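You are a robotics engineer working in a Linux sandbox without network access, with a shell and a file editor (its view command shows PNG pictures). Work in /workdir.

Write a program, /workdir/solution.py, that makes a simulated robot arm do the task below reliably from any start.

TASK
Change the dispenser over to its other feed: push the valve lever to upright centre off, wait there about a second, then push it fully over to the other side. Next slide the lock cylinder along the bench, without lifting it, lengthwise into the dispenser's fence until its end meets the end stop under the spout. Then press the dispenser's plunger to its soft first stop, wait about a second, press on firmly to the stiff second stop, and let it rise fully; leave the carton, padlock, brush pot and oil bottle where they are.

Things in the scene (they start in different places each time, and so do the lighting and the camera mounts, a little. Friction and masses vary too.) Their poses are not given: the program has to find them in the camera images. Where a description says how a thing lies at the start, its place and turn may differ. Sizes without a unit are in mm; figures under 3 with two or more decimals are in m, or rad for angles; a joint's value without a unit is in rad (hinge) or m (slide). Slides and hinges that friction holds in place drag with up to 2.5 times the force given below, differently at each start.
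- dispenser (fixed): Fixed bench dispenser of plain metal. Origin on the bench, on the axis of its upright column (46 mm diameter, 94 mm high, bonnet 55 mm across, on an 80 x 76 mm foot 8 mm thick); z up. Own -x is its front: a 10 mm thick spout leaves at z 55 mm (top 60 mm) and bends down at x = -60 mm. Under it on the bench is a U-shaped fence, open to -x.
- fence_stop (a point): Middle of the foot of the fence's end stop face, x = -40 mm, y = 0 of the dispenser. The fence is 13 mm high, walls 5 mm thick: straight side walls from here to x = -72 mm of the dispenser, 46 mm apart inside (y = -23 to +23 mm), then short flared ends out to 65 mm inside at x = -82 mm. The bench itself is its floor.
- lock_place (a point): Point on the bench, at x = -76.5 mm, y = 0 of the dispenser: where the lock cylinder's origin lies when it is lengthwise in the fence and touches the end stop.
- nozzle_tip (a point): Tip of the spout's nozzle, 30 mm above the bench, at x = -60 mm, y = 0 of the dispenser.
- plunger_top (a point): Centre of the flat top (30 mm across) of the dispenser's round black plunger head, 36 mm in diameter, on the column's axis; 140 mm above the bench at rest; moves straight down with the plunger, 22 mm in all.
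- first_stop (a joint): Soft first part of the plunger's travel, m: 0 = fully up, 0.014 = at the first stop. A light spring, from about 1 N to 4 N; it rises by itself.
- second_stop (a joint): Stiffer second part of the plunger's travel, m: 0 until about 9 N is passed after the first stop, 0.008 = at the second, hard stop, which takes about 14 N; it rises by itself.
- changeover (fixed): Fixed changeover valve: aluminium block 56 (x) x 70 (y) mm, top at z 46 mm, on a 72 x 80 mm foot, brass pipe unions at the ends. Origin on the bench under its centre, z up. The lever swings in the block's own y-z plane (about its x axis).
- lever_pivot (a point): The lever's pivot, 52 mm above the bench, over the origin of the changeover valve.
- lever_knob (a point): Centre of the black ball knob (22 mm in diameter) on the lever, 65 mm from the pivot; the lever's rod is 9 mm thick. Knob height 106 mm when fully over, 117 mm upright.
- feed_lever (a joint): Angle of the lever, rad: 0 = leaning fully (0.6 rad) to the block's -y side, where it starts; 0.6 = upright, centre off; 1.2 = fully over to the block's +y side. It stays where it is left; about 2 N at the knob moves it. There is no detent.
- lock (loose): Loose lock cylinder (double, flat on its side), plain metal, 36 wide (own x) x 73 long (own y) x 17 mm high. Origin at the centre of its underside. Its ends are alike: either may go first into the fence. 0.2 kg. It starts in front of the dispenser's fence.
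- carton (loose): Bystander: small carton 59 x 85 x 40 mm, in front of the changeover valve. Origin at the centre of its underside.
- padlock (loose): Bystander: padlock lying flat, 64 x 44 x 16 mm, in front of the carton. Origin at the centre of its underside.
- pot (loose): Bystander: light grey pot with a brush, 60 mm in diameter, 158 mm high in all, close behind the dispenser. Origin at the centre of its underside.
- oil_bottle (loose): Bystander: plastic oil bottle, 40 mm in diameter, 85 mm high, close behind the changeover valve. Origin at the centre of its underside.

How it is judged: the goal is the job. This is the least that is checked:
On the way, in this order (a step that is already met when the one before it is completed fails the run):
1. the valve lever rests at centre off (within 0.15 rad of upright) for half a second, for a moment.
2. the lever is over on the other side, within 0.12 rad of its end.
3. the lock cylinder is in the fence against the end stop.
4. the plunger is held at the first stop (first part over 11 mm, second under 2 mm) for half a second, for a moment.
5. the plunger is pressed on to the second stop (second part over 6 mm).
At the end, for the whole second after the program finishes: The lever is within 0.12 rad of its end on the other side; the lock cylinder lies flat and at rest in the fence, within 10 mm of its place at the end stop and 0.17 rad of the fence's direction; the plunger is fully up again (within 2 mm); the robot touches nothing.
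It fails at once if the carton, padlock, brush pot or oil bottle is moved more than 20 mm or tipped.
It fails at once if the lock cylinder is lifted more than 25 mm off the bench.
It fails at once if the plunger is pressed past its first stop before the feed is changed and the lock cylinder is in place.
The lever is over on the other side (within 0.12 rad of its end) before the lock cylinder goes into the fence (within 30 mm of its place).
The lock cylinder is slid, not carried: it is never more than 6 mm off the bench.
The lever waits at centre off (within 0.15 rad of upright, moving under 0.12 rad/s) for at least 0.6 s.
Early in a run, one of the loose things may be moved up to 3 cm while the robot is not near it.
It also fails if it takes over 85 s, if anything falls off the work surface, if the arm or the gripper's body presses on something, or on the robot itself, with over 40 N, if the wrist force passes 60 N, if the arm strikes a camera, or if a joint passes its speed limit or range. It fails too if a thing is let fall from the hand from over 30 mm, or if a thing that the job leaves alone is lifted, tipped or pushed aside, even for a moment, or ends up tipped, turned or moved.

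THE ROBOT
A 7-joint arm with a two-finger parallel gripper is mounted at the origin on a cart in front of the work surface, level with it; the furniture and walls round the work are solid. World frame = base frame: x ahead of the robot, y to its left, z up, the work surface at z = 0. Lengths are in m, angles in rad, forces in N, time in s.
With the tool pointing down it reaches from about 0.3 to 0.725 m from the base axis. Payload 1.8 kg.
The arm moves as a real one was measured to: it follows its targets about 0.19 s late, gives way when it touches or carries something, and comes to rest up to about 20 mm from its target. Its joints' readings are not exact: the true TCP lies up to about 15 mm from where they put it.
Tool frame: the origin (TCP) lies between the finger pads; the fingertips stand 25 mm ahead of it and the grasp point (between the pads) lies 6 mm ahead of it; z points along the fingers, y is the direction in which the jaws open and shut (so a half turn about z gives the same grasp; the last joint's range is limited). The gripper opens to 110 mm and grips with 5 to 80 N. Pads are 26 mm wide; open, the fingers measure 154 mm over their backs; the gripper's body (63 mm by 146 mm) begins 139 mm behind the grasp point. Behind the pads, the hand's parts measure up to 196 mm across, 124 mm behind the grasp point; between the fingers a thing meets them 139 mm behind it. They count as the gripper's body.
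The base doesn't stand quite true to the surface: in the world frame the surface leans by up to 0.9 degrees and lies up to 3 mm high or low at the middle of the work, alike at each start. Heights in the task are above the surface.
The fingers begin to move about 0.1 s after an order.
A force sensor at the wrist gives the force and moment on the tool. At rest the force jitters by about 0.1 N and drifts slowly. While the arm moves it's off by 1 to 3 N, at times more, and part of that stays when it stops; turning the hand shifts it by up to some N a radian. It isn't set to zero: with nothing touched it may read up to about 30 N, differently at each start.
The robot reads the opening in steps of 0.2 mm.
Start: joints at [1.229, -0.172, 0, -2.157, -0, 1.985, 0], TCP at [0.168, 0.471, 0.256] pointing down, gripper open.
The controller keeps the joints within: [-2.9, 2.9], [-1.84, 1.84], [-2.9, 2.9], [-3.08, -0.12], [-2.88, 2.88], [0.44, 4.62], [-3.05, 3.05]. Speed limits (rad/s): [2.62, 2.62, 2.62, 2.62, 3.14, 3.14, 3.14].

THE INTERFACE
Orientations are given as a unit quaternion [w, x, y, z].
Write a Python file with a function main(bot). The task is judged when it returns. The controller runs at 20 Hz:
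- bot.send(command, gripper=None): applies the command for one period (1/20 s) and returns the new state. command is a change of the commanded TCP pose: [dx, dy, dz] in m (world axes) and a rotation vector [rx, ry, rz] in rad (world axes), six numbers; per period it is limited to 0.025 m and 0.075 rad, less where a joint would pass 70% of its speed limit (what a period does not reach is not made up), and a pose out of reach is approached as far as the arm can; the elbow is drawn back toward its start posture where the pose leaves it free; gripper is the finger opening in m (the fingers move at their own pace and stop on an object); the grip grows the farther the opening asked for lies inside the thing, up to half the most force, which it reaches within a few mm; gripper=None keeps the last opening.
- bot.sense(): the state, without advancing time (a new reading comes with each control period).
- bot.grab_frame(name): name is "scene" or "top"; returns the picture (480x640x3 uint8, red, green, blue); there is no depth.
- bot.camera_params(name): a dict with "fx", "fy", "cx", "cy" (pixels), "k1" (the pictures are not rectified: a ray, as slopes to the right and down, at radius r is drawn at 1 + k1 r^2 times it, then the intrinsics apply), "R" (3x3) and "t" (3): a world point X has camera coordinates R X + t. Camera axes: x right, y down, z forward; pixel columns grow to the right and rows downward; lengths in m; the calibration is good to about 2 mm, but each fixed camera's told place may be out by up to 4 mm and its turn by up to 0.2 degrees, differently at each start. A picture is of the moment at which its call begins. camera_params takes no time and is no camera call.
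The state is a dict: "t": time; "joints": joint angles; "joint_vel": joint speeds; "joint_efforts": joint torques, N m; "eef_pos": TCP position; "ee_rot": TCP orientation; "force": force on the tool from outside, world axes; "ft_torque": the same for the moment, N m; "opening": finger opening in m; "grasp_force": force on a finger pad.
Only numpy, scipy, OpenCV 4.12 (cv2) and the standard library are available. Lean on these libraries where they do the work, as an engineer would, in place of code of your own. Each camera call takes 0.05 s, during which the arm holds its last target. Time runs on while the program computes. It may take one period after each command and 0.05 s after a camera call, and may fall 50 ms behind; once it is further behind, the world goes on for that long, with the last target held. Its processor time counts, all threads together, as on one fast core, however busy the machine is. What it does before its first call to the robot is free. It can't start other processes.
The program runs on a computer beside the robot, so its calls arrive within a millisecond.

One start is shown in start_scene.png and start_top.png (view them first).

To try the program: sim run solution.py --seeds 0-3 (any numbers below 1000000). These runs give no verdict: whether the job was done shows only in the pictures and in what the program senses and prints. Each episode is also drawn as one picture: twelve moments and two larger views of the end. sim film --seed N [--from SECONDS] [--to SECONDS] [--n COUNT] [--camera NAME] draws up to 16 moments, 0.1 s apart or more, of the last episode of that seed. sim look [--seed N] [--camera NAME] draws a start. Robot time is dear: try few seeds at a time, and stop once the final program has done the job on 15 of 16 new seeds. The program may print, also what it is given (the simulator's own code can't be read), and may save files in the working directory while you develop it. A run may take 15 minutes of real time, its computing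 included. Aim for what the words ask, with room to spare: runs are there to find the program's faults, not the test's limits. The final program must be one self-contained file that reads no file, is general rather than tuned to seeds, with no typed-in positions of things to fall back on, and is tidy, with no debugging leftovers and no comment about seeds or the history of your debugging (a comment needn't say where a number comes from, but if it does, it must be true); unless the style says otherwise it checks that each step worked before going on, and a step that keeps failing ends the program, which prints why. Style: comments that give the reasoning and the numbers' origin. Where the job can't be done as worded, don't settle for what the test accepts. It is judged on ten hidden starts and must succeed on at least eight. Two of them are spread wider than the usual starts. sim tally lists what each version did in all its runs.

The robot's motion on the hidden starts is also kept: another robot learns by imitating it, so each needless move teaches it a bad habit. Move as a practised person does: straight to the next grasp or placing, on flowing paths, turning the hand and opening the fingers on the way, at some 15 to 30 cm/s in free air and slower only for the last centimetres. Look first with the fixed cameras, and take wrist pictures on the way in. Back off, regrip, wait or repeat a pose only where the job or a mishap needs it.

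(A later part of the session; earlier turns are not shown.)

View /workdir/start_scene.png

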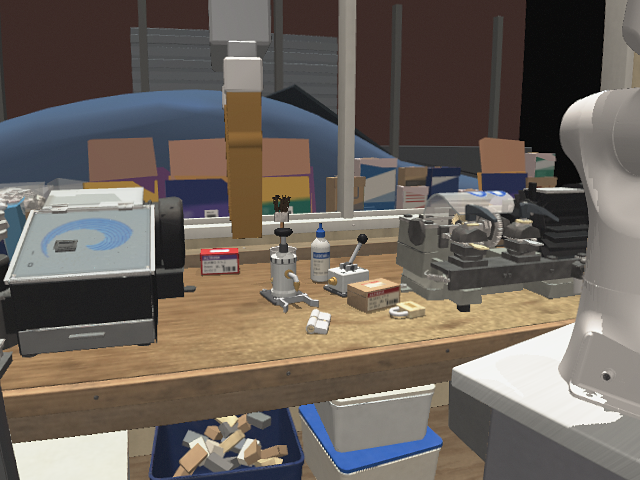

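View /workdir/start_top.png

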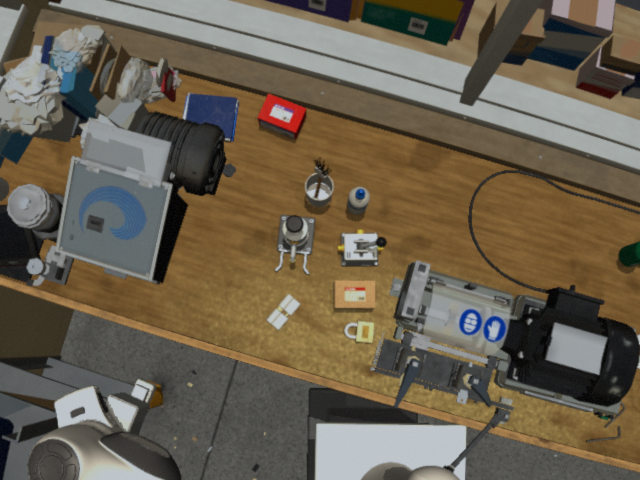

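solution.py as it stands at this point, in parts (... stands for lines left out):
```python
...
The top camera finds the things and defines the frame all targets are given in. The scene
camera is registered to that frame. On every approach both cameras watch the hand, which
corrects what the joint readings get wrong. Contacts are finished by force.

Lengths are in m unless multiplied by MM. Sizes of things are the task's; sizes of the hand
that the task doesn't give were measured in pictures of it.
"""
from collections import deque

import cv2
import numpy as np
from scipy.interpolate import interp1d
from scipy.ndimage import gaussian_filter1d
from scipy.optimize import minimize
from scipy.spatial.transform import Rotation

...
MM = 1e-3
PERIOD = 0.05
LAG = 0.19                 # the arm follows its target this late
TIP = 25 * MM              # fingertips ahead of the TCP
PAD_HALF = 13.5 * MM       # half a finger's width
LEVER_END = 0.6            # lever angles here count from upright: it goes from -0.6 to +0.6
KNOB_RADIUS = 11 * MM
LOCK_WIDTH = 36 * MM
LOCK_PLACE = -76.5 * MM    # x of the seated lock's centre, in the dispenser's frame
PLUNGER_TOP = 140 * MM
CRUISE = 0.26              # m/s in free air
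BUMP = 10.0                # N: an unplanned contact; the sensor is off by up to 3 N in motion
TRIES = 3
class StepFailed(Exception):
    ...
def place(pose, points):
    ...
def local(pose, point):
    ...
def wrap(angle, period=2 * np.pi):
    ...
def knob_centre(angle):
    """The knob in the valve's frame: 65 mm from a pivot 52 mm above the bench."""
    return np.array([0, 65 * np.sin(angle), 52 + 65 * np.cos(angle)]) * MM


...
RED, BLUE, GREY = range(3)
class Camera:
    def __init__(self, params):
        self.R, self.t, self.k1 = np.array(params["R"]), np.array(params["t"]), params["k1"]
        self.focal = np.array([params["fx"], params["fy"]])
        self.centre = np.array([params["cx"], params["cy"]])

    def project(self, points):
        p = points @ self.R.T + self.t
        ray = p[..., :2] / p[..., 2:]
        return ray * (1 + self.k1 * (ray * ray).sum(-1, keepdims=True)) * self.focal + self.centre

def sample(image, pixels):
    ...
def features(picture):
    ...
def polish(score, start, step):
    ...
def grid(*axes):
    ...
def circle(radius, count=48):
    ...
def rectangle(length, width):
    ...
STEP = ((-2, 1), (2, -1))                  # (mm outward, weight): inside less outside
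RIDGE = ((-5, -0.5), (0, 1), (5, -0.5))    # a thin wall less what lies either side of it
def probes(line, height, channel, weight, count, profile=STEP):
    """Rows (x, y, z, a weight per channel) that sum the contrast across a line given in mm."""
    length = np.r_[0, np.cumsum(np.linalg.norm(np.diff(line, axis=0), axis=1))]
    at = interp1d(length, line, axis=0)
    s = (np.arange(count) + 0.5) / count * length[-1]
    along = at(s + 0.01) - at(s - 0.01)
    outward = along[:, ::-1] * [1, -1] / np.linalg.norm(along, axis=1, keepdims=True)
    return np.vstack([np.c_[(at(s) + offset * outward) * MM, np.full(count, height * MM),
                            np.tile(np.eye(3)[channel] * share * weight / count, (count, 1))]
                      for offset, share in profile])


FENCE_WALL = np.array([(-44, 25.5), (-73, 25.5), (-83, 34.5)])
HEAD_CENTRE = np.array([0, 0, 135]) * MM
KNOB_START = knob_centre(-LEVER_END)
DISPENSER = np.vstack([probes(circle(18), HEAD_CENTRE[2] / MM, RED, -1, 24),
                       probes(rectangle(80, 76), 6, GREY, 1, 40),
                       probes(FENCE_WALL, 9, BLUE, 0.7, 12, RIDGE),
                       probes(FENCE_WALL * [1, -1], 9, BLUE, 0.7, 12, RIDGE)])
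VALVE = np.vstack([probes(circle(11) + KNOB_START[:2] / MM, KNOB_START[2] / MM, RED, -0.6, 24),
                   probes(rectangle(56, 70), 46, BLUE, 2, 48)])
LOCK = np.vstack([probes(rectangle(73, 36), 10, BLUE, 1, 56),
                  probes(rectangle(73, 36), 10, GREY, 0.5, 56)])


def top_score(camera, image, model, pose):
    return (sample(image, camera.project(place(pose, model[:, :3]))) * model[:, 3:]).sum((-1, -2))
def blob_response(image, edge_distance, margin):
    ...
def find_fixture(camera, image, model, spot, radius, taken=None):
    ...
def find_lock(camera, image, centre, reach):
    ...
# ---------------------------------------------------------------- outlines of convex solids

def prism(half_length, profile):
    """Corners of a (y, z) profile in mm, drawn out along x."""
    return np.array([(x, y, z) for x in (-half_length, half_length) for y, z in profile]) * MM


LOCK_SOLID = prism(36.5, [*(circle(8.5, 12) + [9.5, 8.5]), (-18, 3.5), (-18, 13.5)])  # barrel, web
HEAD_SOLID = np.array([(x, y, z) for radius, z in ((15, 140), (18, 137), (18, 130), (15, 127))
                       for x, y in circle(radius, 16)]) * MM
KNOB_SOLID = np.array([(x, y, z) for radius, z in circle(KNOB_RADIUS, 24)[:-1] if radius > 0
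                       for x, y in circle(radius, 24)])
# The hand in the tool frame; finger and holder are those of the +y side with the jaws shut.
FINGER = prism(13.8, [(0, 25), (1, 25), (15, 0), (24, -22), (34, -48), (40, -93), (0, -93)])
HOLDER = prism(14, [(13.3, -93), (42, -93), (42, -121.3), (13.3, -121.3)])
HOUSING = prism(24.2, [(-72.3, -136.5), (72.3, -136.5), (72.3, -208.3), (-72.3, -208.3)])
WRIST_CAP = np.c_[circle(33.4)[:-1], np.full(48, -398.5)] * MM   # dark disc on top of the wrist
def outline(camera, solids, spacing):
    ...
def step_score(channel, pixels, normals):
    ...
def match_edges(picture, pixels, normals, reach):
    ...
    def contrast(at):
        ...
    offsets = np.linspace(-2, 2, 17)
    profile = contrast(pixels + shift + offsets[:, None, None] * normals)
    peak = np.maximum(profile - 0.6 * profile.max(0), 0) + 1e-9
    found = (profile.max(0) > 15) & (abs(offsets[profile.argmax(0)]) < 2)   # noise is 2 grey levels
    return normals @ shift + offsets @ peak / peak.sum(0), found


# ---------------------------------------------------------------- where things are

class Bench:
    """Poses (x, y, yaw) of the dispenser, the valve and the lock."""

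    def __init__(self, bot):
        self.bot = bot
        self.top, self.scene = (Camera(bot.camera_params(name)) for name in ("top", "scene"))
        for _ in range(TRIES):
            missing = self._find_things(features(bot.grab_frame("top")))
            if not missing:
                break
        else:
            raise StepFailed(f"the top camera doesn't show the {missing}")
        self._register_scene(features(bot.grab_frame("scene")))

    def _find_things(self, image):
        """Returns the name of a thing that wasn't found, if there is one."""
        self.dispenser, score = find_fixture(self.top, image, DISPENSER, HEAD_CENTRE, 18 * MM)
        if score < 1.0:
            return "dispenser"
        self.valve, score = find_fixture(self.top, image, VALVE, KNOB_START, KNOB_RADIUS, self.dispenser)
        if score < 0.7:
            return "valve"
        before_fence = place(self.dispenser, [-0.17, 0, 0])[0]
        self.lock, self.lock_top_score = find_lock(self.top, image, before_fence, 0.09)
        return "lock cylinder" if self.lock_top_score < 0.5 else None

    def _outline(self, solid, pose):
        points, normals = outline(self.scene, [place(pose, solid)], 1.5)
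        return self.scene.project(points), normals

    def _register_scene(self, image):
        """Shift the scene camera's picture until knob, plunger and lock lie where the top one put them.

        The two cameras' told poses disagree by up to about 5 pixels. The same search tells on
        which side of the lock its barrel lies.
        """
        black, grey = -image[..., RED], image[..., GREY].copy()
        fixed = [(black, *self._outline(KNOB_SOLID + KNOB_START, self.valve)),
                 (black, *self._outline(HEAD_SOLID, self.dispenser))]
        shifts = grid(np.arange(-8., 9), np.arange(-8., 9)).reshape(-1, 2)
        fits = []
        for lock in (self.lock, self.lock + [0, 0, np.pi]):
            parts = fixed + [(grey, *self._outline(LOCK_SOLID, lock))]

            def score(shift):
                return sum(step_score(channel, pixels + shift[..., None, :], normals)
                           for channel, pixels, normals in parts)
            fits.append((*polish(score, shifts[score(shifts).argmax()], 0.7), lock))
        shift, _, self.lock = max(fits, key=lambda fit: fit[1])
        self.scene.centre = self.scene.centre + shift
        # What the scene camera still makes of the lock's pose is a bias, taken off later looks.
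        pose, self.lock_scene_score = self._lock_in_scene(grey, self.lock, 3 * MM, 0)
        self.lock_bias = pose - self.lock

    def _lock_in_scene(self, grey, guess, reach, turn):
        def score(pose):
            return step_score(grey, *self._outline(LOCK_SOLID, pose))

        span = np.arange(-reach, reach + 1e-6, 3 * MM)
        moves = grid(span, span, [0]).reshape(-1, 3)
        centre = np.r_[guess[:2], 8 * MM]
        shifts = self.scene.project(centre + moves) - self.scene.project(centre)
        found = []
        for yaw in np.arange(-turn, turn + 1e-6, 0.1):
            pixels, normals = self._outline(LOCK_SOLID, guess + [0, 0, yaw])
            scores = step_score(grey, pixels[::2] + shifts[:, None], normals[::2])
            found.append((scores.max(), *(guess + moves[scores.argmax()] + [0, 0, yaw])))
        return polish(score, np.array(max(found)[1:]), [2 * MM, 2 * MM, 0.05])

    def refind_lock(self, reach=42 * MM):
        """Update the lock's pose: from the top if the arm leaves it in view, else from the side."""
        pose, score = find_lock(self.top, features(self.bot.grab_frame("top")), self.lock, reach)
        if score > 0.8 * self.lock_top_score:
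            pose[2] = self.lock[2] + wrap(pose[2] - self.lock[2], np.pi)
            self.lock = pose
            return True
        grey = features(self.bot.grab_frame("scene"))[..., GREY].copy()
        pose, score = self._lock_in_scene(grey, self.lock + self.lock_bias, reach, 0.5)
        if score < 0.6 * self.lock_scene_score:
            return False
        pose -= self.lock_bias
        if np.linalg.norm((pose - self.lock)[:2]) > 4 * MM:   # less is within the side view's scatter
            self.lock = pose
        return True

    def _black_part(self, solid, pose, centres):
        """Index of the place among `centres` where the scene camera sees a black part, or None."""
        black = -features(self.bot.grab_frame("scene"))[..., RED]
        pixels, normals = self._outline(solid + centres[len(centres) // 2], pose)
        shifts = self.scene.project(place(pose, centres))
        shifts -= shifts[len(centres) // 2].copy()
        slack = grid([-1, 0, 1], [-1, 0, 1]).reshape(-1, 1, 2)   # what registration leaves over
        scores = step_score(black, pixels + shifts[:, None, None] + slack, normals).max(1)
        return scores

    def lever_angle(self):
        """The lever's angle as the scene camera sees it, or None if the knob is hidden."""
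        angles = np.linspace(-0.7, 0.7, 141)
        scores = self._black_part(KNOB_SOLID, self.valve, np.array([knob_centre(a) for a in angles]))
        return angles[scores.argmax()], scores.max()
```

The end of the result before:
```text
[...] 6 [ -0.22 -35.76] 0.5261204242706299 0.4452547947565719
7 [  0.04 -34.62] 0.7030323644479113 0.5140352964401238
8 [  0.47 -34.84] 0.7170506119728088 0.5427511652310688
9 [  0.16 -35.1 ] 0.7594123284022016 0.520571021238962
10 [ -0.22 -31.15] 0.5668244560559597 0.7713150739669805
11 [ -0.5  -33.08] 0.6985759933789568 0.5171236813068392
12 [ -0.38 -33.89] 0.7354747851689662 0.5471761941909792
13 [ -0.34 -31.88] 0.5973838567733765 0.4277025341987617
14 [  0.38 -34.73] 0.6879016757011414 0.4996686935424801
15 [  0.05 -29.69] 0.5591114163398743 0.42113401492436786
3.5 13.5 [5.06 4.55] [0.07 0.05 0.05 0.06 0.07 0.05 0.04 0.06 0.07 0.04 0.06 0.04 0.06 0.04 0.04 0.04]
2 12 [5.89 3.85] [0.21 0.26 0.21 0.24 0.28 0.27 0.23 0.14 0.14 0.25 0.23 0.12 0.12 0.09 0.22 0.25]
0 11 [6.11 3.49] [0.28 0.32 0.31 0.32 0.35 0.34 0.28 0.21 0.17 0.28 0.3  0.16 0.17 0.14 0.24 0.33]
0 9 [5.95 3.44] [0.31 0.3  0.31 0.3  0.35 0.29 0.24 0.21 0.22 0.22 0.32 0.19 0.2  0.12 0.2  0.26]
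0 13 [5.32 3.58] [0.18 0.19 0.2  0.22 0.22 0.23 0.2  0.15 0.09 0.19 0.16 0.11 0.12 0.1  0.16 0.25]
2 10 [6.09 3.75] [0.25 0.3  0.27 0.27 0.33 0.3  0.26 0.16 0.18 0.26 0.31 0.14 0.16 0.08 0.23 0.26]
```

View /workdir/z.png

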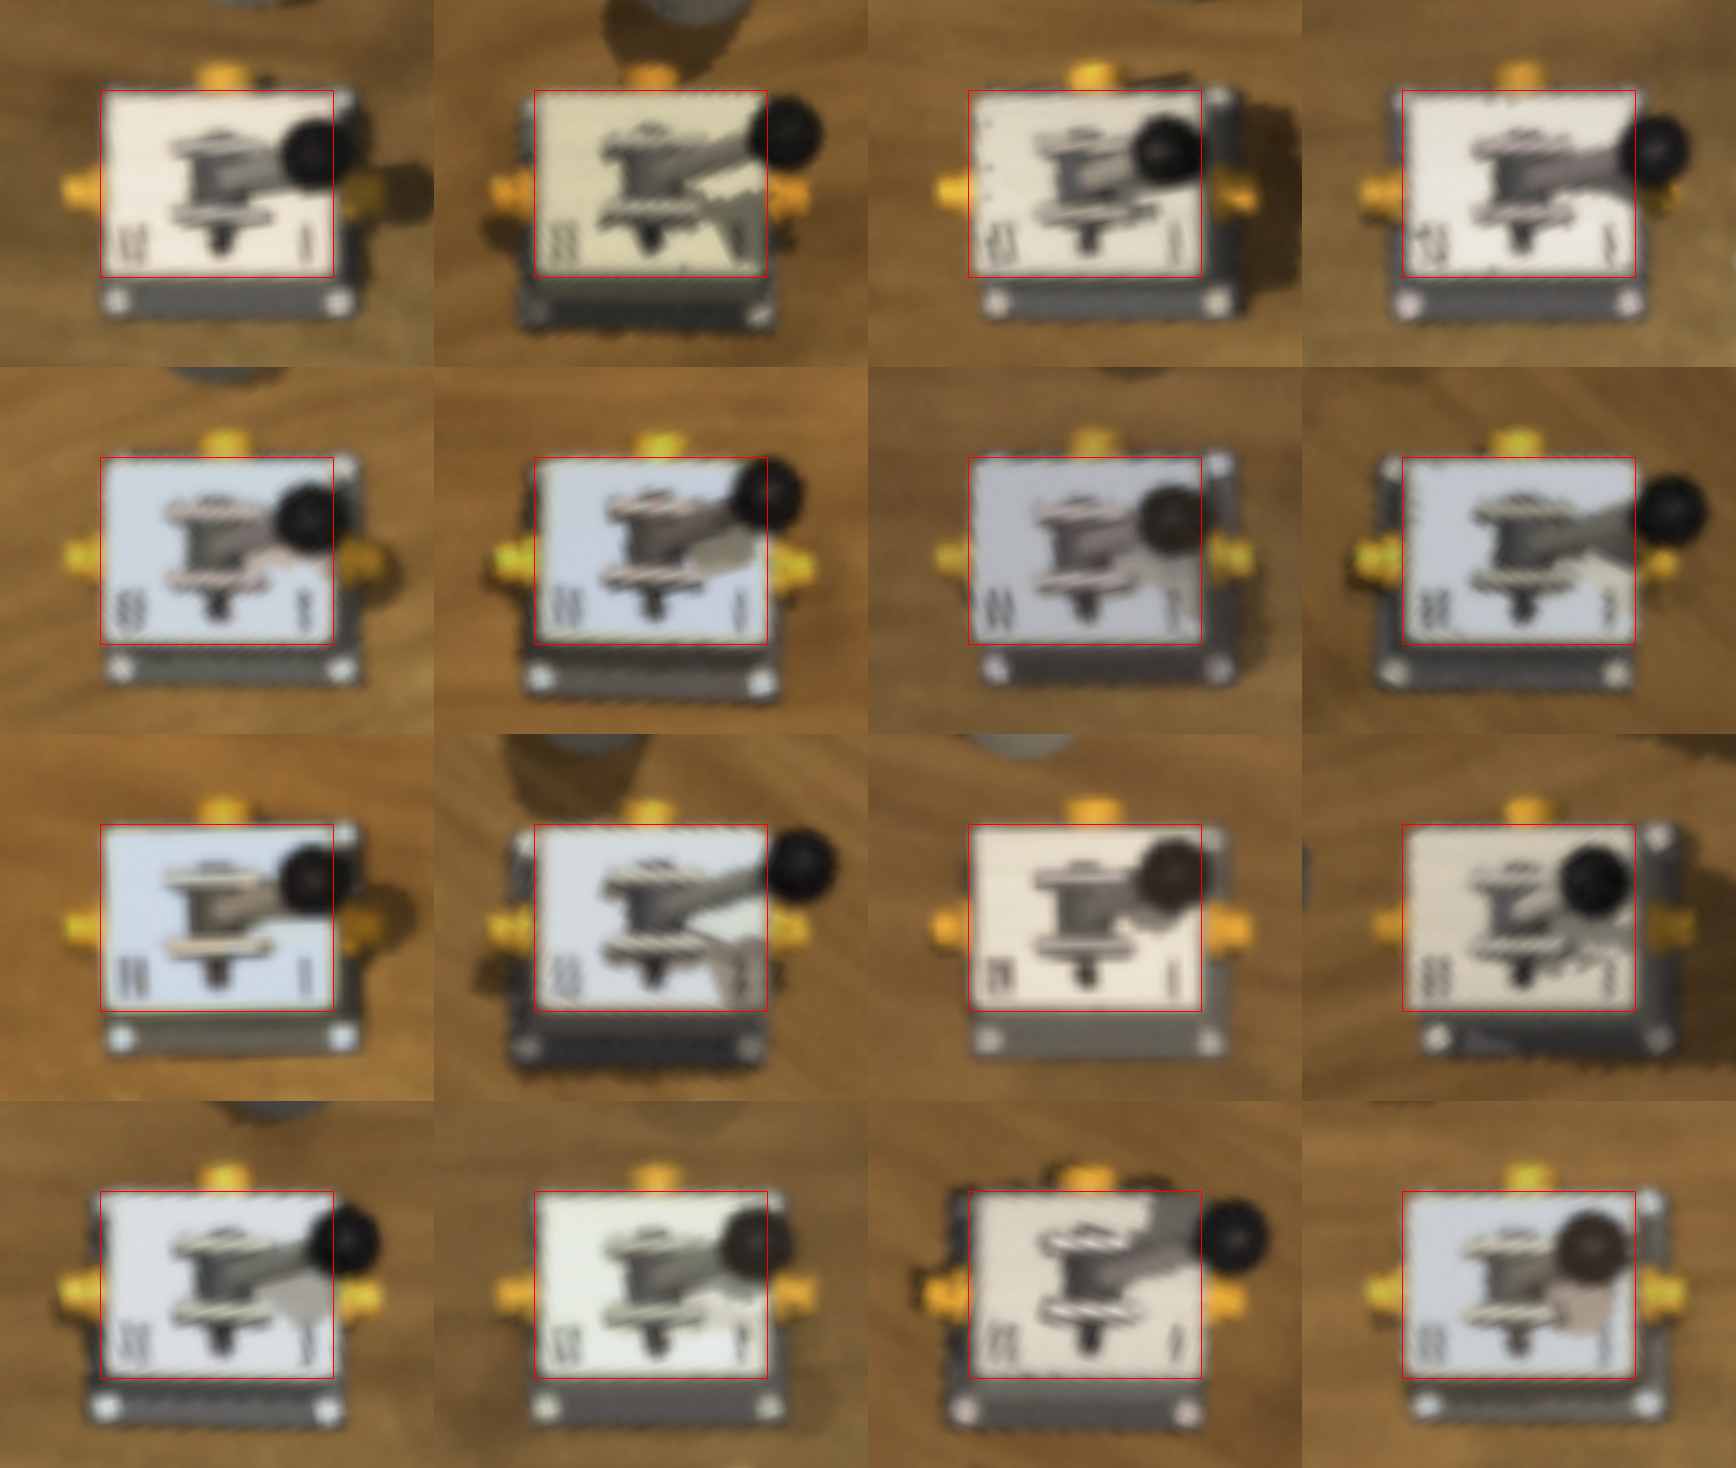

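```bash
cd /workdir; python3 - <<'E'
s=open('solution.py').read()
s=s[:s.index('# ---------------------------------------------------------------- where things are')]
s=s.replace('''from collections import deque
''','''from collections import deque
from copy import copy
''')
s=s.replace('''        self.centre = np.array([params["cx"], params["cy"]])
''','''        self.centre = np.array([params["cx"], params["cy"]])

    def shifted(self, pixels):
        camera = copy(self)
        camera.centre = self.centre + pixels
        return camera
''')
s=s.replace('''    """The knob in the valve's frame: 65 mm from a pivot 52 mm above the bench."""
    return np.array([0, 65 * np.sin(angle), 52 + 65 * np.cos(angle)]) * MM''','''    """The knob in the valve's frame: 65 mm from a pivot 52 mm above the bench."""
    return np.stack([0 * angle, 65 * np.sin(angle), 52 + 65 * np.cos(angle)], -1) * MM''')
s=s.replace("KNOB_START = knob_centre(-LEVER_END)","KNOB_START = knob_centre(-0.55)   # the lever is found up to about 0.12 rad short of its end")
s=s.replace('''VALVE = np.vstack([probes(circle(11) + KNOB_START[:2] / MM, KNOB_START[2] / MM, RED, -0.6, 24),
                   probes(rectangle(56, 70), 46, BLUE, 2, 48)])''','''BLOCK = probes(rectangle(56, 70), 46, BLUE, 2, 48)
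KNOB = probes(circle(11), 0, RED, -0.6, 24)
VALVE = np.vstack([BLOCK, KNOB + np.r_[KNOB_START, 0, 0, 0]])''')
s=s.replace("(-18, 3.5), (-18, 13.5)","(-18, 0.5), (-18, 10.5)")
s+='''# ---------------------------------------------------------------- where things are

def silhouette(camera, solid, pose):
    points, normals = outline(camera, [place(pose, solid)], 1.5)
    return camera.project(points), normals


class Bench:
    """Poses (x, y, yaw) of the dispenser, the valve and the lock, and the lever's first angle."""

    def __init__(self, bot):
        self.bot = bot
        self.top = Camera(bot.camera_params("top"))
        for _ in range(TRIES):
            missing = self._find_things(features(bot.grab_frame("top")))
            if not missing:
                break
        else:
            raise StepFailed(f"the top camera doesn't show the {missing}")
        self._register(Camera(bot.camera_params("scene")), features(bot.grab_frame("scene")))

    def _find_things(self, image):
        """Returns the name of a thing that wasn't found, if there is one.

        Each limit is about 60% of the score the thing usually gets.
        """
        self.dispenser, score = find_fixture(self.top, image, DISPENSER, HEAD_CENTRE, 18 * MM)
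        if score < 1.1:
            return "dispenser"
        valve, score = find_fixture(self.top, image, VALVE, KNOB_START, KNOB_RADIUS, self.dispenser)
        if score < 0.75:
            return "valve"
        self.valve, _ = polish(lambda pose: top_score(self.top, image, BLOCK, pose), valve, [MM, MM, 0.02])
        self.lever_start = max(np.arange(-LEVER_END, -0.3, 0.01), key=lambda angle: top_score(
            self.top, image, KNOB + np.r_[knob_centre(angle), 0, 0, 0], self.valve))
        before_fence = place(self.dispenser, [-0.17, 0, 0])[0]
        self.lock, self.lock_top_score = find_lock(self.top, image, before_fence, 0.09)
        return "lock cylinder" if self.lock_top_score < 0.5 else None

    def _register(self, scene, image):
        """Shift the scene camera's picture until it shows things where the top camera put them.

        The cameras' told poses disagree by several pixels, and the bench's lean adds one or two
        that differ from thing to thing. So a common shift is found first, which survives one
        thing being hidden, and then one for each thing that is in view.
        """
        black, grey = -image[..., RED], image[..., GREY].copy()

        def scorer(channel, solid, pose):
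            pixels, normals = silhouette(scene, solid, pose)
            return lambda shift: step_score(channel, pixels + shift[..., None, :], normals)

        def own_view(score):
            near = common + grid(np.arange(-3, 4), np.arange(-3, 4)).reshape(-1, 2)
            shift, quality = polish(score, near[score(near).argmax()], 0.5)
            return scene.shifted(shift if quality > 0.3 else common), quality

        knob = scorer(black, KNOB_SOLID + knob_centre(self.lever_start), self.valve)
        head = scorer(black, HEAD_SOLID, self.dispenser)
        lock = scorer(grey, LOCK_SOLID, self.lock)
        shifts = grid(np.arange(-8., 9), np.arange(-8., 9)).reshape(-1, 2)
        common = shifts[(knob(shifts) + head(shifts) + lock(shifts)).argmax()]
        self.lever_view, _ = own_view(knob)
        self.plunger_view, _ = own_view(head)
        # The top camera can't tell on which side the lock's barrel lies; its side outline does.
        self.lock_view, self.lock_side_score, self.lock = max(
            ((*own_view(scorer(grey, LOCK_SOLID, pose)), pose)
             for pose in (self.lock, self.lock + [0, 0, np.pi])), key=lambda fit: fit[1])

    def lock_from_side(self, guess, reach, turn):
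        """The lock's pose near `guess` in the scene camera, and its score as a share of the first look's."""
        grey = features(self.bot.grab_frame("scene"))[..., GREY].copy()
        view = self.lock_view
        span = np.arange(-reach, reach + 1e-6, 3 * MM)
        moves = grid(span, span, [0]).reshape(-1, 3)
        centre = np.r_[guess[:2], 8 * MM]
        shifts = view.project(centre + moves) - view.project(centre)
        found = []
        for yaw in np.arange(-turn, turn + 1e-6, 0.1):
            pixels, normals = silhouette(view, LOCK_SOLID, guess + [0, 0, yaw])
            scores = step_score(grey, pixels[::2] + shifts[:, None], normals[::2])
            found.append((scores.max(), *(guess + moves[scores.argmax()] + [0, 0, yaw])))
        pose, score = polish(lambda pose: step_score(grey, *silhouette(view, LOCK_SOLID, pose)),
                             np.array(max(found)[1:]), [2 * MM, 2 * MM, 0.05])
        return pose, score / self.lock_side_score

    def refind_lock(self, reach=42 * MM):
        """Update the lock's pose: from the top if the arm leaves it in view, else from the side."""
        pose, score = find_lock(self.top, features(self.bot.grab_frame("top")), self.lock, reach)
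        log("lock top", pose - self.lock, score / self.lock_top_score)
        if score > 0.8 * self.lock_top_score:
            pose[2] = self.lock[2] + wrap(pose[2] - self.lock[2], np.pi)
            self.lock = pose
            return True
        pose, share = self.lock_from_side(self.lock, reach, 0.5)
        log("lock side", pose - self.lock, share)
        if share < 0.6:
            return False
        if np.linalg.norm((pose - self.lock)[:2]) > 4 * MM:   # less is within the side view's scatter
            self.lock = pose
        return True

    def _black_part(self, view, solid, pose, moves):
        """Index of the move, in the thing's frame, that puts a black part where it is seen; None if unseen."""
        black = -features(self.bot.grab_frame("scene"))[..., RED]
        pixels, normals = silhouette(view, solid, pose)
        centre = solid.mean(0)
        shifts = view.project(place(pose, centre + moves)) - view.project(place(pose, centre))
        scores = step_score(black, pixels + shifts[:, None], normals)
        log("black", scores.argmax(), scores.max())
        return scores.argmax() if scores.max() > 0.25 else None

    def lever_angle(self):
        """The lever's angle as the scene camera sees it, or None if the knob is hidden."""
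        angles = np.linspace(-0.7, 0.7, 141)
        upright = knob_centre(0.)
        i = self._black_part(self.lever_view, KNOB_SOLID + upright, self.valve, knob_centre(angles) - upright)
        return None if i is None else angles[i]

    def plunger_depth(self):
        """How far the plunger is down as the scene camera sees it, or None if it is hidden."""
        depths = np.arange(-2, 24, 0.5) * MM
        i = self._black_part(self.plunger_view, HEAD_SOLID, self.dispenser, depths[:, None] * [0, 0, -1])
        return None if i is None else depths[i]


# ---------------------------------------------------------------- where the hand really is

def tool_rotation(state):
    return Rotation.from_quat(state["ee_rot"], scalar_first=True)


class HandTracker:
    """Kalman filter for the shift and the small turn from the hand as read to the hand as seen.

    The scene camera sees the hand's outline, which fixes it across its line of sight; the top
    camera sees the cap on the wrist, which fixes it along that line.
    """

    def __init__(self, bot, top):
        self.bot, self.top = bot, top
        self.error = np.zeros(6)
        self.covariance = np.diag([8 * MM] * 3 + [0.012] * 3) ** 2   # the TCP is up to 15 mm off

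    def looks(self, view):
        """Endless series of looks, one picture each, for one approach."""
        # Another posture and another registration change the error by a few mm.
        self.covariance += np.diag([3 * MM] * 3 + [0.004] * 3) ** 2
        while True:
            yield self._look_from_side(view)
            yield self._look_from_top()

    def _seen(self, state, points):
        turn = Rotation.from_rotvec(self.error[3:]) * tool_rotation(state)
        return turn.apply(points) + state["eef_pos"] + self.error[:3]

    def _look_from_side(self, view):
        state = self.bot.sense()
        picture = self.bot.grab_frame("scene")
        jaw = [0, state["opening"] / 2, 0]
        solids = [(part + jaw) * [1, side, 1] for part in (FINGER, HOLDER) for side in (1, -1)] + [HOUSING]
        points, normals = outline(view, [self._seen(state, solid) for solid in solids], 4)
        self._update(view, picture, state, points, normals)

    def _look_from_top(self):
        state = self.bot.sense()
        picture = self.bot.grab_frame("top")
        points = self._seen(state, WRIST_CAP)
        outward = self.top.project(points) - self.top.project(points.mean(0))
        self._update(self.top, picture, state, points, outward / np.linalg.norm(outward, axis=1)[:, None])

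    def _update(self, camera, picture, state, points, normals):
        pixels = camera.project(points)
        slope = np.stack([((camera.project(points + MM * axis) - pixels) * normals).sum(1) / MM
                          for axis in np.eye(3)], -1)
        jacobian = np.c_[slope, np.cross(points - state["eef_pos"], slope)]
        spread = np.sqrt(((jacobian @ self.covariance) * jacobian).sum(1).max())
        offsets, found = match_edges(picture, pixels, normals, int(np.clip(3 * spread, 4, 12)))
        if found.mean() < 0.5:
            return
        jacobian, offsets = jacobian[found], offsets[found]
        prior = np.linalg.inv(self.covariance)
        trust = np.ones(len(offsets))
        for _ in range(4):
            # Neighbouring points share their errors, so each counts as good to 2 pixels only.
            weighted = jacobian.T * trust / 2.0 ** 2
            covariance = np.linalg.inv(prior + weighted @ jacobian)
            change = covariance @ weighted @ offsets
            trust = 1 / (1 + ((offsets - jacobian @ change) / 0.8) ** 2)
        if trust.mean() > 0.5:   # else the outline sits on something that isn't the hand
            self.error = self.error + change
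            self.covariance = covariance + np.diag([0.4 * MM] * 3 + [0.0005] * 3) ** 2
        log("hand", "top" if camera is self.top else "side", self.error * 1e3, found.mean(), trust.mean())


# ---------------------------------------------------------------- motion
# A hand pose is (x, y, z, yaw, lean): the point between the fingertips, the heading of the
# tool's x axis, and how far the hand leans over toward that heading.

def hand_rotation(pose):
    return Rotation.from_euler("ZYX", [pose[3], pose[4], np.pi])


def timed_path(poses, speed, rounding, gentle=0.0, gentle_speed=0.05):
    """Pose as a function of time along a polyline with rounded corners, and its duration.

    The last `gentle` metres are taken at `gentle_speed`.
    """
    metric = [1, 1, 1, 0.2, 0.2]   # m per rad: keeps turns under the controller's 1.5 rad/s
    acceleration = 0.7
    corners = np.r_[0, np.cumsum(np.linalg.norm(np.diff(poses, axis=0) * metric, axis=1) + 1e-6)]
    count = 200
    line = interp1d(corners, poses, axis=0)(np.linspace(0, corners[-1], count))
    mirrored = np.pad(line, ((count, count), (0, 0)), "reflect", reflect_type="odd")   # pins the ends
    line = gaussian_filter1d(mirrored, min(rounding / corners[-1], 0.2) * count, axis=0)[count:-count]
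    steps = np.diff(line, axis=0) * metric
    lengths = np.linalg.norm(steps, axis=1) + 1e-9
    s = np.r_[0, np.cumsum(lengths)]
    bend = np.linalg.norm(np.diff(steps / lengths[:, None], axis=0), axis=1) / lengths[1:] + 1e-6
    limit = np.r_[0, np.minimum(speed, np.sqrt(1.5 * acceleration / bend)), 0]
    limit = np.where(s > s[-1] - gentle, np.minimum(limit, gentle_speed), limit)
    v = np.sqrt((limit ** 2 + 2 * acceleration * abs(s[:, None] - s)).min(1))
    times = np.r_[0, np.cumsum(2 * lengths / (v[:-1] + v[1:]))]
    return interp1d(times, line, axis=0, bounds_error=False, fill_value=(line[0], line[-1])), times[-1]


class Arm:
    """Takes the fingertips to poses in the cameras' frame.

    Friction in the joints leaves the arm several mm and degrees from its target, so an
    integrator (`trim`) adds to the command what the readings show to be missing.
    """

    def __init__(self, bot, top):
        self.bot = bot
        self.tracker = HandTracker(bot, top)
        self.state = bot.sense()
        self.sent_position, self.sent_rotation = self.state["eef_pos"], tool_rotation(self.state)
        self.offset = np.zeros(3)    # the tracker's shift, eased in
        self.trim = np.zeros(5)
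        self.target = self.pose(near=0.0)
        self.history = deque([(self.state["t"] - 1, self.target)], maxlen=12)
        self.forces = deque([self.state["force"]], maxlen=4)
        self.tare()

    def pose(self, near=None):
        """The hand's present pose."""
        axes = tool_rotation(self.state).as_matrix()
        near = self.target[3] if near is None else near
        yaw = near + wrap(np.arctan2(axes[1, 0], axes[0, 0]) - near)
        return np.r_[self.state["eef_pos"] + TIP * axes[:, 2] + self.offset, yaw, -np.arcsin(axes[2, 0])]

    def tare(self):
        self.zero = np.mean(self.forces, axis=0)

    @property
    def force(self):
        return self.state["force"] - self.zero

    def bumped(self):
        return np.linalg.norm(self.force) > BUMP

    def _due(self):
        """Where the hand should be by now, given its lag."""
        times, targets = zip(*self.history)
        return np.array([np.interp(self.state["t"] - LAG, times, axis) for axis in np.transpose(targets)])

    def step(self, target, opening=None, trimmed=(1, 1, 1, 1)):
        """One control period. `trimmed` says on which of x, y, z and yaw the integrator works."""
        self.target = np.array(target)
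        self.history.append((self.bot.sense()["t"], self.target))
        self.offset += np.clip(0.3 * (self.tracker.error[:3] - self.offset), -1.5 * MM, 1.5 * MM)
        command = self.target + self.trim
        rotation = hand_rotation(command)
        move = command[:3] - TIP * rotation.apply([0, 0, 1]) - self.offset - self.sent_position
        turn = (rotation * self.sent_rotation.inv()).as_rotvec()
        # Stay inside the controller's limits, since what it cuts off is never made up.
        move *= min(1, 0.0245 / (np.linalg.norm(move) + 1e-9))
        turn *= min(1, 0.074 / (np.linalg.norm(turn) + 1e-9))
        self.state = self.bot.send(np.r_[move, turn], opening)
        self.sent_position = self.sent_position + move
        self.sent_rotation = Rotation.from_rotvec(turn) * self.sent_rotation
        self.forces.append(self.state["force"])
        # 2 per second is a quarter of the gain at which the lag would make this loop swing.
        limit = np.array([25 * MM] * 3 + [0.2])
        missing = np.clip((self._due() - self.pose())[:4], -limit / 3, limit / 3)
        self.trim[:4] = np.clip(self.trim[:4] + 2.0 * PERIOD * missing * trimmed, -limit, limit)

    def hold(self, seconds, opening=None):
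        """Keep the command still."""
        end = self.bot.sense()["t"] + seconds
        while self.state["t"] < end - 1e-6:
            self.step(self.target, opening, trimmed=0)

    def follow(self, poses, speed=CRUISE, rounding=15 * MM, gentle=0.0, gentle_speed=0.05,
               opening=None, stop=None, looks=None, settle=0.0, step=None):
        """Move through the poses without halting. Returns False if `stop` ended the move early.

        `looks` are taken every fifth period of the last 1.6 s. `settle` is how long to wait
        at most, once the target has arrived, for the hand to come within 1.5 mm of it.
        """
        path, duration = timed_path(np.vstack([self.target, *poses]), speed, rounding, gentle, gentle_speed)
        stop, step = stop or self.bumped, step or self.step
        start, next_look = self.bot.sense()["t"], duration - 1.6
        while True:
            elapsed = self.bot.sense()["t"] - start + PERIOD
            step(path(elapsed), opening)
            if stop():
                self.target = self._due()   # take back the part of the command still under way
                return False
            arrived = np.linalg.norm((self.pose() - self.target)[:3]) < 1.5 * MM
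            if elapsed >= duration + (0 if arrived else settle):
                return True
            if looks and next_look <= elapsed < duration - 0.2:
                next(looks)
                next_look = elapsed + 4.5 * PERIOD


def raised(pose, z):
    return np.r_[pose[:2], z, pose[3:]]


def between(start, end, share, z):
    """A point of a transit at height z. The turn leads the travel, to be over before the descent."""
    return np.r_[start[:2] + share * (end - start)[:2], z,
                 start[3:] + min(1, 1.15 * share) * (end - start)[3:]]


# ---------------------------------------------------------------- the lever

NOTCH = 8 * MM   # jaws this far apart give the ball a wide face with a groove that centres it
LEAN = 0.15      # leaning over the valve keeps the fingers' backs off whatever stands beside it


def lever_pose(valve, angle, gap=0.0, rise=0.0):
    """Hand pose with the fingers' edges against the knob, or `gap` behind and `rise` above that.

    The ball rolls down the fingers as the lever turns: it starts 17 mm above the tips and ends
    11 mm above them, where they still clear the rod.
    """
    ahead, up = np.array([0, np.cos(LEAN), -np.sin(LEAN)]), np.array([0, np.sin(LEAN), np.cos(LEAN)])
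    depth = (14 - 5 * angle) * MM
    tip = knob_centre(angle) - (KNOB_RADIUS + PAD_HALF - MM + gap) * ahead + (rise - depth) * up
    return np.r_[place(valve, tip)[0], valve[2] + np.pi / 2, LEAN]


def lever_arc(valve, start, end):
    return [lever_pose(valve, angle) for angle in np.linspace(start, end, 8)]


def reach_lever(arm, bench):
    """Bring the fingers down behind the knob."""
    for gap in np.array([7, 11, 3]) * MM:   # after a bump, try a wider gap, then a narrower one
        behind = lever_pose(bench.valve, bench.lever_start, gap)
        above = lever_pose(bench.valve, bench.lever_start, gap, 85 * MM)   # tips over the 158 mm brush
        start = arm.target
        over = between(start, above, 0.85, above[2] + 5 * MM) if start[2] > above[2] else raised(start, above[2])
        if arm.follow([over, above, behind], rounding=20 * MM, gentle=35 * MM, gentle_speed=0.08,
                      opening=NOTCH, looks=arm.tracker.looks(bench.lever_view)):
            return
        log("bump", arm.pose(), arm.force)
    raise StepFailed("the fingers keep striking something on their way down beside the lever")


def change_feed(arm, bench):
    valve = bench.valve
    along = np.array([-np.sin(valve[2]), np.cos(valve[2]), 0])

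    def at_stop():
        return -arm.force @ along > 9   # the lever itself drags with 5 N at most

    reach_lever(arm, bench)
    aim = 0.0
    arc = lever_arc(valve, bench.lever_start, aim)
    for _ in range(TRIES):
        if not arm.follow(arc, 0.07, 3 * MM, 8 * MM, 0.035, settle=0.3, stop=lambda: -arm.force @ along > 15):
            raise StepFailed("the lever is stuck before centre off")
        arm.hold(0.15)
        angle = bench.lever_angle()
        log("centre", angle, arm.pose() - arm.target, arm.force)
        if angle is None or angle > -0.08:   # with the knob hidden, the hand's place has to do
            break
        arc = lever_arc(valve, aim, aim - angle)
        aim -= angle
    else:
        raise StepFailed("the lever doesn't follow the fingers to centre off")
    if angle is not None and angle > 0.15:
        raise StepFailed("the lever went past centre off")
    arm.hold(0.95)
    log("centre after", bench.lever_angle())

    # Aim past the end, by more than the hand's place may be off, and stop on feeling it.
    arc = lever_arc(valve, aim, LEVER_END)
    for _ in range(TRIES):
        beyond = arc[-1] + np.r_[along * 9 * MM, 0, 0]
        felt = not arm.follow([*arc, beyond], 0.07, 3 * MM, 14 * MM, 0.03, settle=0.3, stop=at_stop)
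        angle = bench.lever_angle()
        log("over", felt, angle, arm.pose() - lever_pose(valve, LEVER_END), arm.force)
        if (felt if angle is None else angle > LEVER_END - 0.09):
            return
        arc = [arm.target]
    raise StepFailed("the lever doesn't go over to its end")


# ---------------------------------------------------------------- the lock

GRIP_BACK = 25 * MM     # held this far behind its centre, the pads stay outside the fence's flares
GRIP_HEIGHT = 3 * MM    # fingertips well below the barrel's widest line, 8.5 mm up
LOCK_OPENING = 60 * MM
SLIDE_LOAD = 3.0        # N pressing the lock on the bench


def grip_pose(lock):
    return np.r_[place(lock, [-GRIP_BACK, 0, GRIP_HEIGHT])[0], lock[2], 0]


def take_lock(arm, bench, leave):
    """Go by way of the poses `leave` to the lock and grip its rear end; returns its pose or None."""
    heading = bench.dispenser[2]
    lock = np.r_[bench.lock[:2], heading + wrap(bench.lock[2] - heading, np.pi)]
    grip = grip_pose(lock)
    via = [between(leave[-1], grip, 0.7, leave[-1][2]), raised(grip, 75 * MM)]
    arm.tare_soon = True
    clear = arm.follow([*leave, *via, grip], rounding=18 * MM, gentle=22 * MM, gentle_speed=0.06,
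                       opening=LOCK_OPENING, looks=arm.tracker.looks(bench.lock_view), settle=0.4)
    log("at lock", clear, arm.pose() - grip, arm.force)
    if not clear and arm.pose()[2] > 9 * MM:   # stopped higher than the bench: on the lock or beside it
        return None
    # Close to just outside the lock, then on gently, so that it is centred and not struck.
    for opening in np.arange(LOCK_WIDTH + 8 * MM, LOCK_WIDTH - 9 * MM, -4 * MM):
        arm.step(arm.target, opening, trimmed=0)
    for _ in range(12):
        arm.step(arm.target, trimmed=0)
        if arm.state["grasp_force"] > 15:
            break
    log("grip", arm.state["opening"], arm.state["grasp_force"], arm.force)
    held = abs(arm.state["opening"] - LOCK_WIDTH) < 5 * MM and arm.state["grasp_force"] > 5
    return lock if held else None


def slide_lock(arm, bench, lock):
    """Slide the held lock into the fence; True if it stopped where the end stop is."""
    fence = bench.dispenser
    inward, sideways = place((0, 0, fence[2]), np.eye(3)[:2])

    def at(x, y=0.0, yaw=fence[2]):
        return grip_pose(np.r_[place(fence, [x, y, 0])[0, :2], yaw])

    def depth():
        return local(fence, arm.pose())[0] + GRIP_BACK - LOCK_PLACE

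    def slide_step(target, opening):
        # Height is governed by force, so the lock stays on the bench whatever its lean.
        arm.trim[2] += np.clip(2 * MM * (arm.force[2] - SLIDE_LOAD), -0.015, 0.015) * PERIOD
        inside = depth() > -42 * MM   # the nose is between the flares: yield to their guidance
        if inside:
            push = arm.force @ sideways
            arm.trim[:3] += sideways * 3 * MM * (push - np.clip(push, -3, 3)) * PERIOD
        arm.step(target, opening, trimmed=(not inside, not inside, 0, 1))

    # The lock is lined up by the time its nose is 8 mm before the flares (x = -85 mm); one that
    # starts nearer than that is drawn back to there as it turns.
    x, y = local(fence, lock)
    mouth = -130 * MM
    line_up = [at(x + (mouth - x) * share, y * (1 - share) ** 2, fence[2] + (lock[2] - fence[2]) * (1 - share) ** 1.5)
               for share in np.linspace(0.1, 1, 10)]
    for _ in range(TRIES):
        felt = not arm.follow([*line_up, at(LOCK_PLACE + 14 * MM)], 0.11, 4 * MM, 24 * MM, 0.03, settle=0.4,
                              step=slide_step, stop=lambda: -arm.force @ inward > 11)
        log("slide", felt, depth(), local(fence, arm.pose()), arm.pose()[3] - fence[2], arm.force)
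        if felt and depth() > -9 * MM:
            return True
        # Caught on a flare: draw back and come in again, shifted the way the fence pushed.
        y = local(fence, arm.pose())[1] + np.sign(arm.force @ sideways) * 4 * MM
        arm.follow([at(mouth, y)], 0.08, step=slide_step, stop=lambda: False)
        line_up = [at(mouth + 20 * MM, y)]
    return False


def seat_lock(arm, bench):
    # Off the knob, then up to where the tips clear the plunger.
    leave = [lever_pose(bench.valve, LEVER_END, 6 * MM, 20 * MM)]
    leave.append(raised(leave[0], 160 * MM))
    seen = bench.refind_lock()
    for _ in range(TRIES):
        if not seen:
            # Stand aside so that the top camera has the bench before the fence in full view.
            aside = np.r_[place(bench.dispenser, [-0.17, 0.17, 0.2])[0], arm.target[3], 0]
            arm.follow([*leave, aside], settle=0.4, stop=lambda: False)
            leave = [aside]
            if not bench.refind_lock(80 * MM):
                raise StepFailed("the lock cylinder is nowhere to be seen")
        lock = take_lock(arm, bench, leave)
        seated = lock is not None and slide_lock(arm, bench, lock)
        arm.hold(0.25, LOCK_WIDTH + 14 * MM if seated else LOCK_OPENING)
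        if seated:
            return
        seen, leave = False, [raised(arm.target, 160 * MM)]
    raise StepFailed("the lock cylinder could not be gripped and slid to the end stop")


# ---------------------------------------------------------------- the plunger

def press(arm, load, speed, done, timeout):
    """Move vertically toward an upward force of `load` until `done()`; False on timing out."""
    end = arm.state["t"] + timeout
    while arm.state["t"] < end:
        rate = np.clip(4 * MM * (arm.force[2] - load), -speed, speed)
        arm.step(arm.target + [0, 0, rate * PERIOD, 0, 0], trimmed=0)
        if done():
            return True
    return False


def dispense(arm, bench):
    top = np.r_[bench.dispenser[:2], PLUNGER_TOP, arm.target[3], 0]
    start = arm.target
    arm.follow([raised(start, 45 * MM)] , stop=lambda: False) if False else None
    ok = arm.follow([raised(start, PLUNGER_TOP + 25 * MM), raised(top, PLUNGER_TOP + 30 * MM), raised(top, PLUNGER_TOP + 3 * MM)],
               rounding=14 * MM, gentle=10 * MM, opening=lambda pose: NOTCH if pose[2] > 35 * MM else None,
               looks=arm.tracker.looks(bench.plunger_view), settle=0.3)
    log("at plunger", ok, arm.pose() - top, arm.force)
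    arm.tare()
    log(bench.lock_from_side(np.r_[place(bench.dispenser, [LOCK_PLACE, 0, 0])[0, :2], bench.dispenser[2]], 12 * MM, 0), place(bench.dispenser, [LOCK_PLACE, 0, 0]))
    press(arm, 6.5, 0.03, lambda: arm.force[2] > 6, 4)
    log("first", arm.pose() - top, arm.force, bench.plunger_depth())
    arm.hold(1.0)
    log("first", arm.pose() - top, arm.force, bench.plunger_depth())
    press(arm, 22, 0.03, lambda: arm.force[2] > 18, 4)
    arm.hold(0.2)
    log("second", arm.pose() - top, arm.force, bench.plunger_depth())
    arm.follow([raised(top, PLUNGER_TOP + 45 * MM)], 0.1, settle=0.3, stop=lambda: False)
    log("up", bench.plunger_depth())


def log(*a):
    print(f"{BOT.sense()['t']:.2f}", *[np.round(x, 4) if isinstance(x, (float, np.ndarray, np.floating)) else x for x in a])


def main(bot):
    global BOT
    BOT = bot
    try:
        bench = Bench(bot)
        log(bench.dispenser, bench.valve, bench.lock, bench.lever_start)
        arm = Arm(bot, bench.top)
        change_feed(arm, bench)
        seat_lock(arm, bench)
        dispense(arm, bench)
    except StepFailed as failure:
        print(f"Stopped: {failure}.")
'''
s=s.replace("            step(path(elapsed), opening)\n","            step(path(elapsed), opening(self.pose()) if callable(opening) else opening)\n")
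s=s.replace("    arm.tare_soon = True\n","").replace("    arm.follow([raised(start, 45 * MM)] , stop=lambda: False) if False else None\n","")
s=s.replace("opening=LOCK_OPENING, looks=arm.tracker.looks(bench.lock_view), settle=0.4)","opening=lambda pose: LOCK_OPENING if pose[2] > 125 * MM else None,\n                       stop=lambda: arm.target[2] < 90 * MM and arm.bumped(),\n                       looks=arm.tracker.looks(bench.lock_view), settle=0.4)")
open('solution.py','w').write(s)
E
cat > mkdev.sh <<'E'
#!/bin/bash
# dev.py = solution + recorder
cat solution.py > dev.py
cat >> dev.py <<'P'

_main = main
class Rec:
    def __init__(s, b): s.b=b; s.log=[]; s.pics=[]
    def sense(s): return s.b.sense()
    def camera_params(s,n): return s.b.camera_params(n)
    def grab_frame(s,n):
        st=s.b.sense(); im=s.b.grab_frame(n); s.pics.append((n,st,im)); return im
    def send(s,c,g=None):
        st=s.b.send(c,g); a=ARM[0]; s.log.append((st,np.array(c),g,a.target.copy(),a.trim.copy(),a.offset.copy(),a.zero.copy())); return st
ARM=[None]; BENCH=[None]
_ai=Arm.__init__
def _init(self,*a): ARM[0]=self; _ai(self,*a)
Arm.__init__=_init
_bi=Bench.__init__
def _binit(self,*a): BENCH[0]=self; _bi(self,*a)
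Bench.__init__=_binit
def main(bot):
    import pickle,time,traceback
    np.set_printoptions(suppress=True,linewidth=200)
    r=Rec(bot)
    try: _main(r)
    except Exception: print(traceback.format_exc())
    r.grab_frame('scene'); r.grab_frame('top')
    fn='runs/%d.pkl'%(time.time()*1000%1e8); print('FILE',fn)
    pickle.dump(({n:bot.camera_params(n) for n in('scene','top')},r.log,r.pics,{k:getattr(BENCH[0],k) for k in('dispenser','valve','lock')}),open(fn,'wb'))
P
E
chmod +x mkdev.sh; mkdir -p runs; ./mkdev.sh
cat > fake.py <<'E'
# crude offline smoke test: no contacts, static pictures
from u import *; import solution as S, sys
from scipy.spatial.transform import Rotation as Ro
class B:
    def __init__(s,d): s.d=d; s.s=dict(d['s']); s.c=s.s['eef_pos'].copy(); s.R=Ro.from_quat(s.s['ee_rot'],scalar_first=True); s.h=[(s.c,s.R)]*4
    def camera_params(s,n): return s.d[n][0]
    def grab_frame(s,n): s.send(np.zeros(6)); return s.d[n][1][0]
    def sense(s): return s.s
    def send(s,c,g=None):
        s.c=s.c+c[:3]; s.R=Ro.from_rotvec(c[3:])*s.R; s.h=s.h[1:]+[(s.c,s.R)]
        s.s=dict(s.s,t=s.s['t']+.05,eef_pos=s.h[0][0],ee_rot=s.h[0][1].as_quat(scalar_first=True),opening=.036,grasp_force=20); return s.s
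np.set_printoptions(suppress=True,linewidth=200)
S.Bench.lever_angle=lambda s,it=iter([0,0,.6]):next(it)
S.main(B(load(3)))
E
python3 fake.py
```

```text
0.10 [ 0.5843  0.2002 -0.0656] [ 0.4987  0.0566 -0.3379] [0.4246 0.212  0.0854] -0.6
4.35 centre 0 [0.0002 0.0004 0.0001 0.     0.    ] [0. 0. 0.]
5.30 centre after 0
6.40 over False 0.6 [ 0.0025  0.0072 -0.0001  0.      0.    ] [0. 0. 0.]
6.45 lock top [-0.0001 -0.0001 -0.0001] 0.9993
9.00 at lock True [-0.0006  0.0008 -0.0005 -0.006   0.    ] [0. 0. 0.]
9.30 grip 0.036 20 [0. 0. 0.]
11.45 slide False 0.0148 [-0.0867  0.0001] -0.0 [0. 0. 0.]
14.20 slide False 0.0146 [-0.0869  0.    ] -0.0 [0. 0. 0.]
16.95 slide False 0.0145 [-0.087  0.   ] -0.0 [0. 0. 0.]
20.05 lock top [ 0.0001 -0.0001  0.0001] 0.9989
22.35 at lock True [-0.     -0.0003 -0.0013  0.0002 -0.    ] [0. 0. 0.]
22.65 grip 0.036 20 [0. 0. 0.]
24.80 slide False 0.0148 [-0.0867  0.    ] -0.0 [0. 0. 0.]
27.55 slide False 0.0146 [-0.0869  0.    ] -0.0 [0. 0. 0.]
30.30 slide False 0.0145 [-0.087  0.   ] -0.0 [0. 0. 0.]
33.40 lock top [ 0.0001  0.     -0.0002] 1.0003
35.70 at lock True [-0.     -0.0003 -0.0013  0.0002 -0.    ] [0. 0. 0.]
36.00 grip 0.036 20 [0. 0. 0.]
38.15 slide False 0.0148 [-0.0867  0.    ] -0.0 [0. 0. 0.]
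40.90 slide False 0.0146 [-0.0869  0.    ] -0.0 [0. 0. 0.]
43.65 slide False 0.0145 [-0.087  0.   ] -0.0 [0. 0. 0.]
Stopped: the lock cylinder could not be gripped and slid to the end stop.
```

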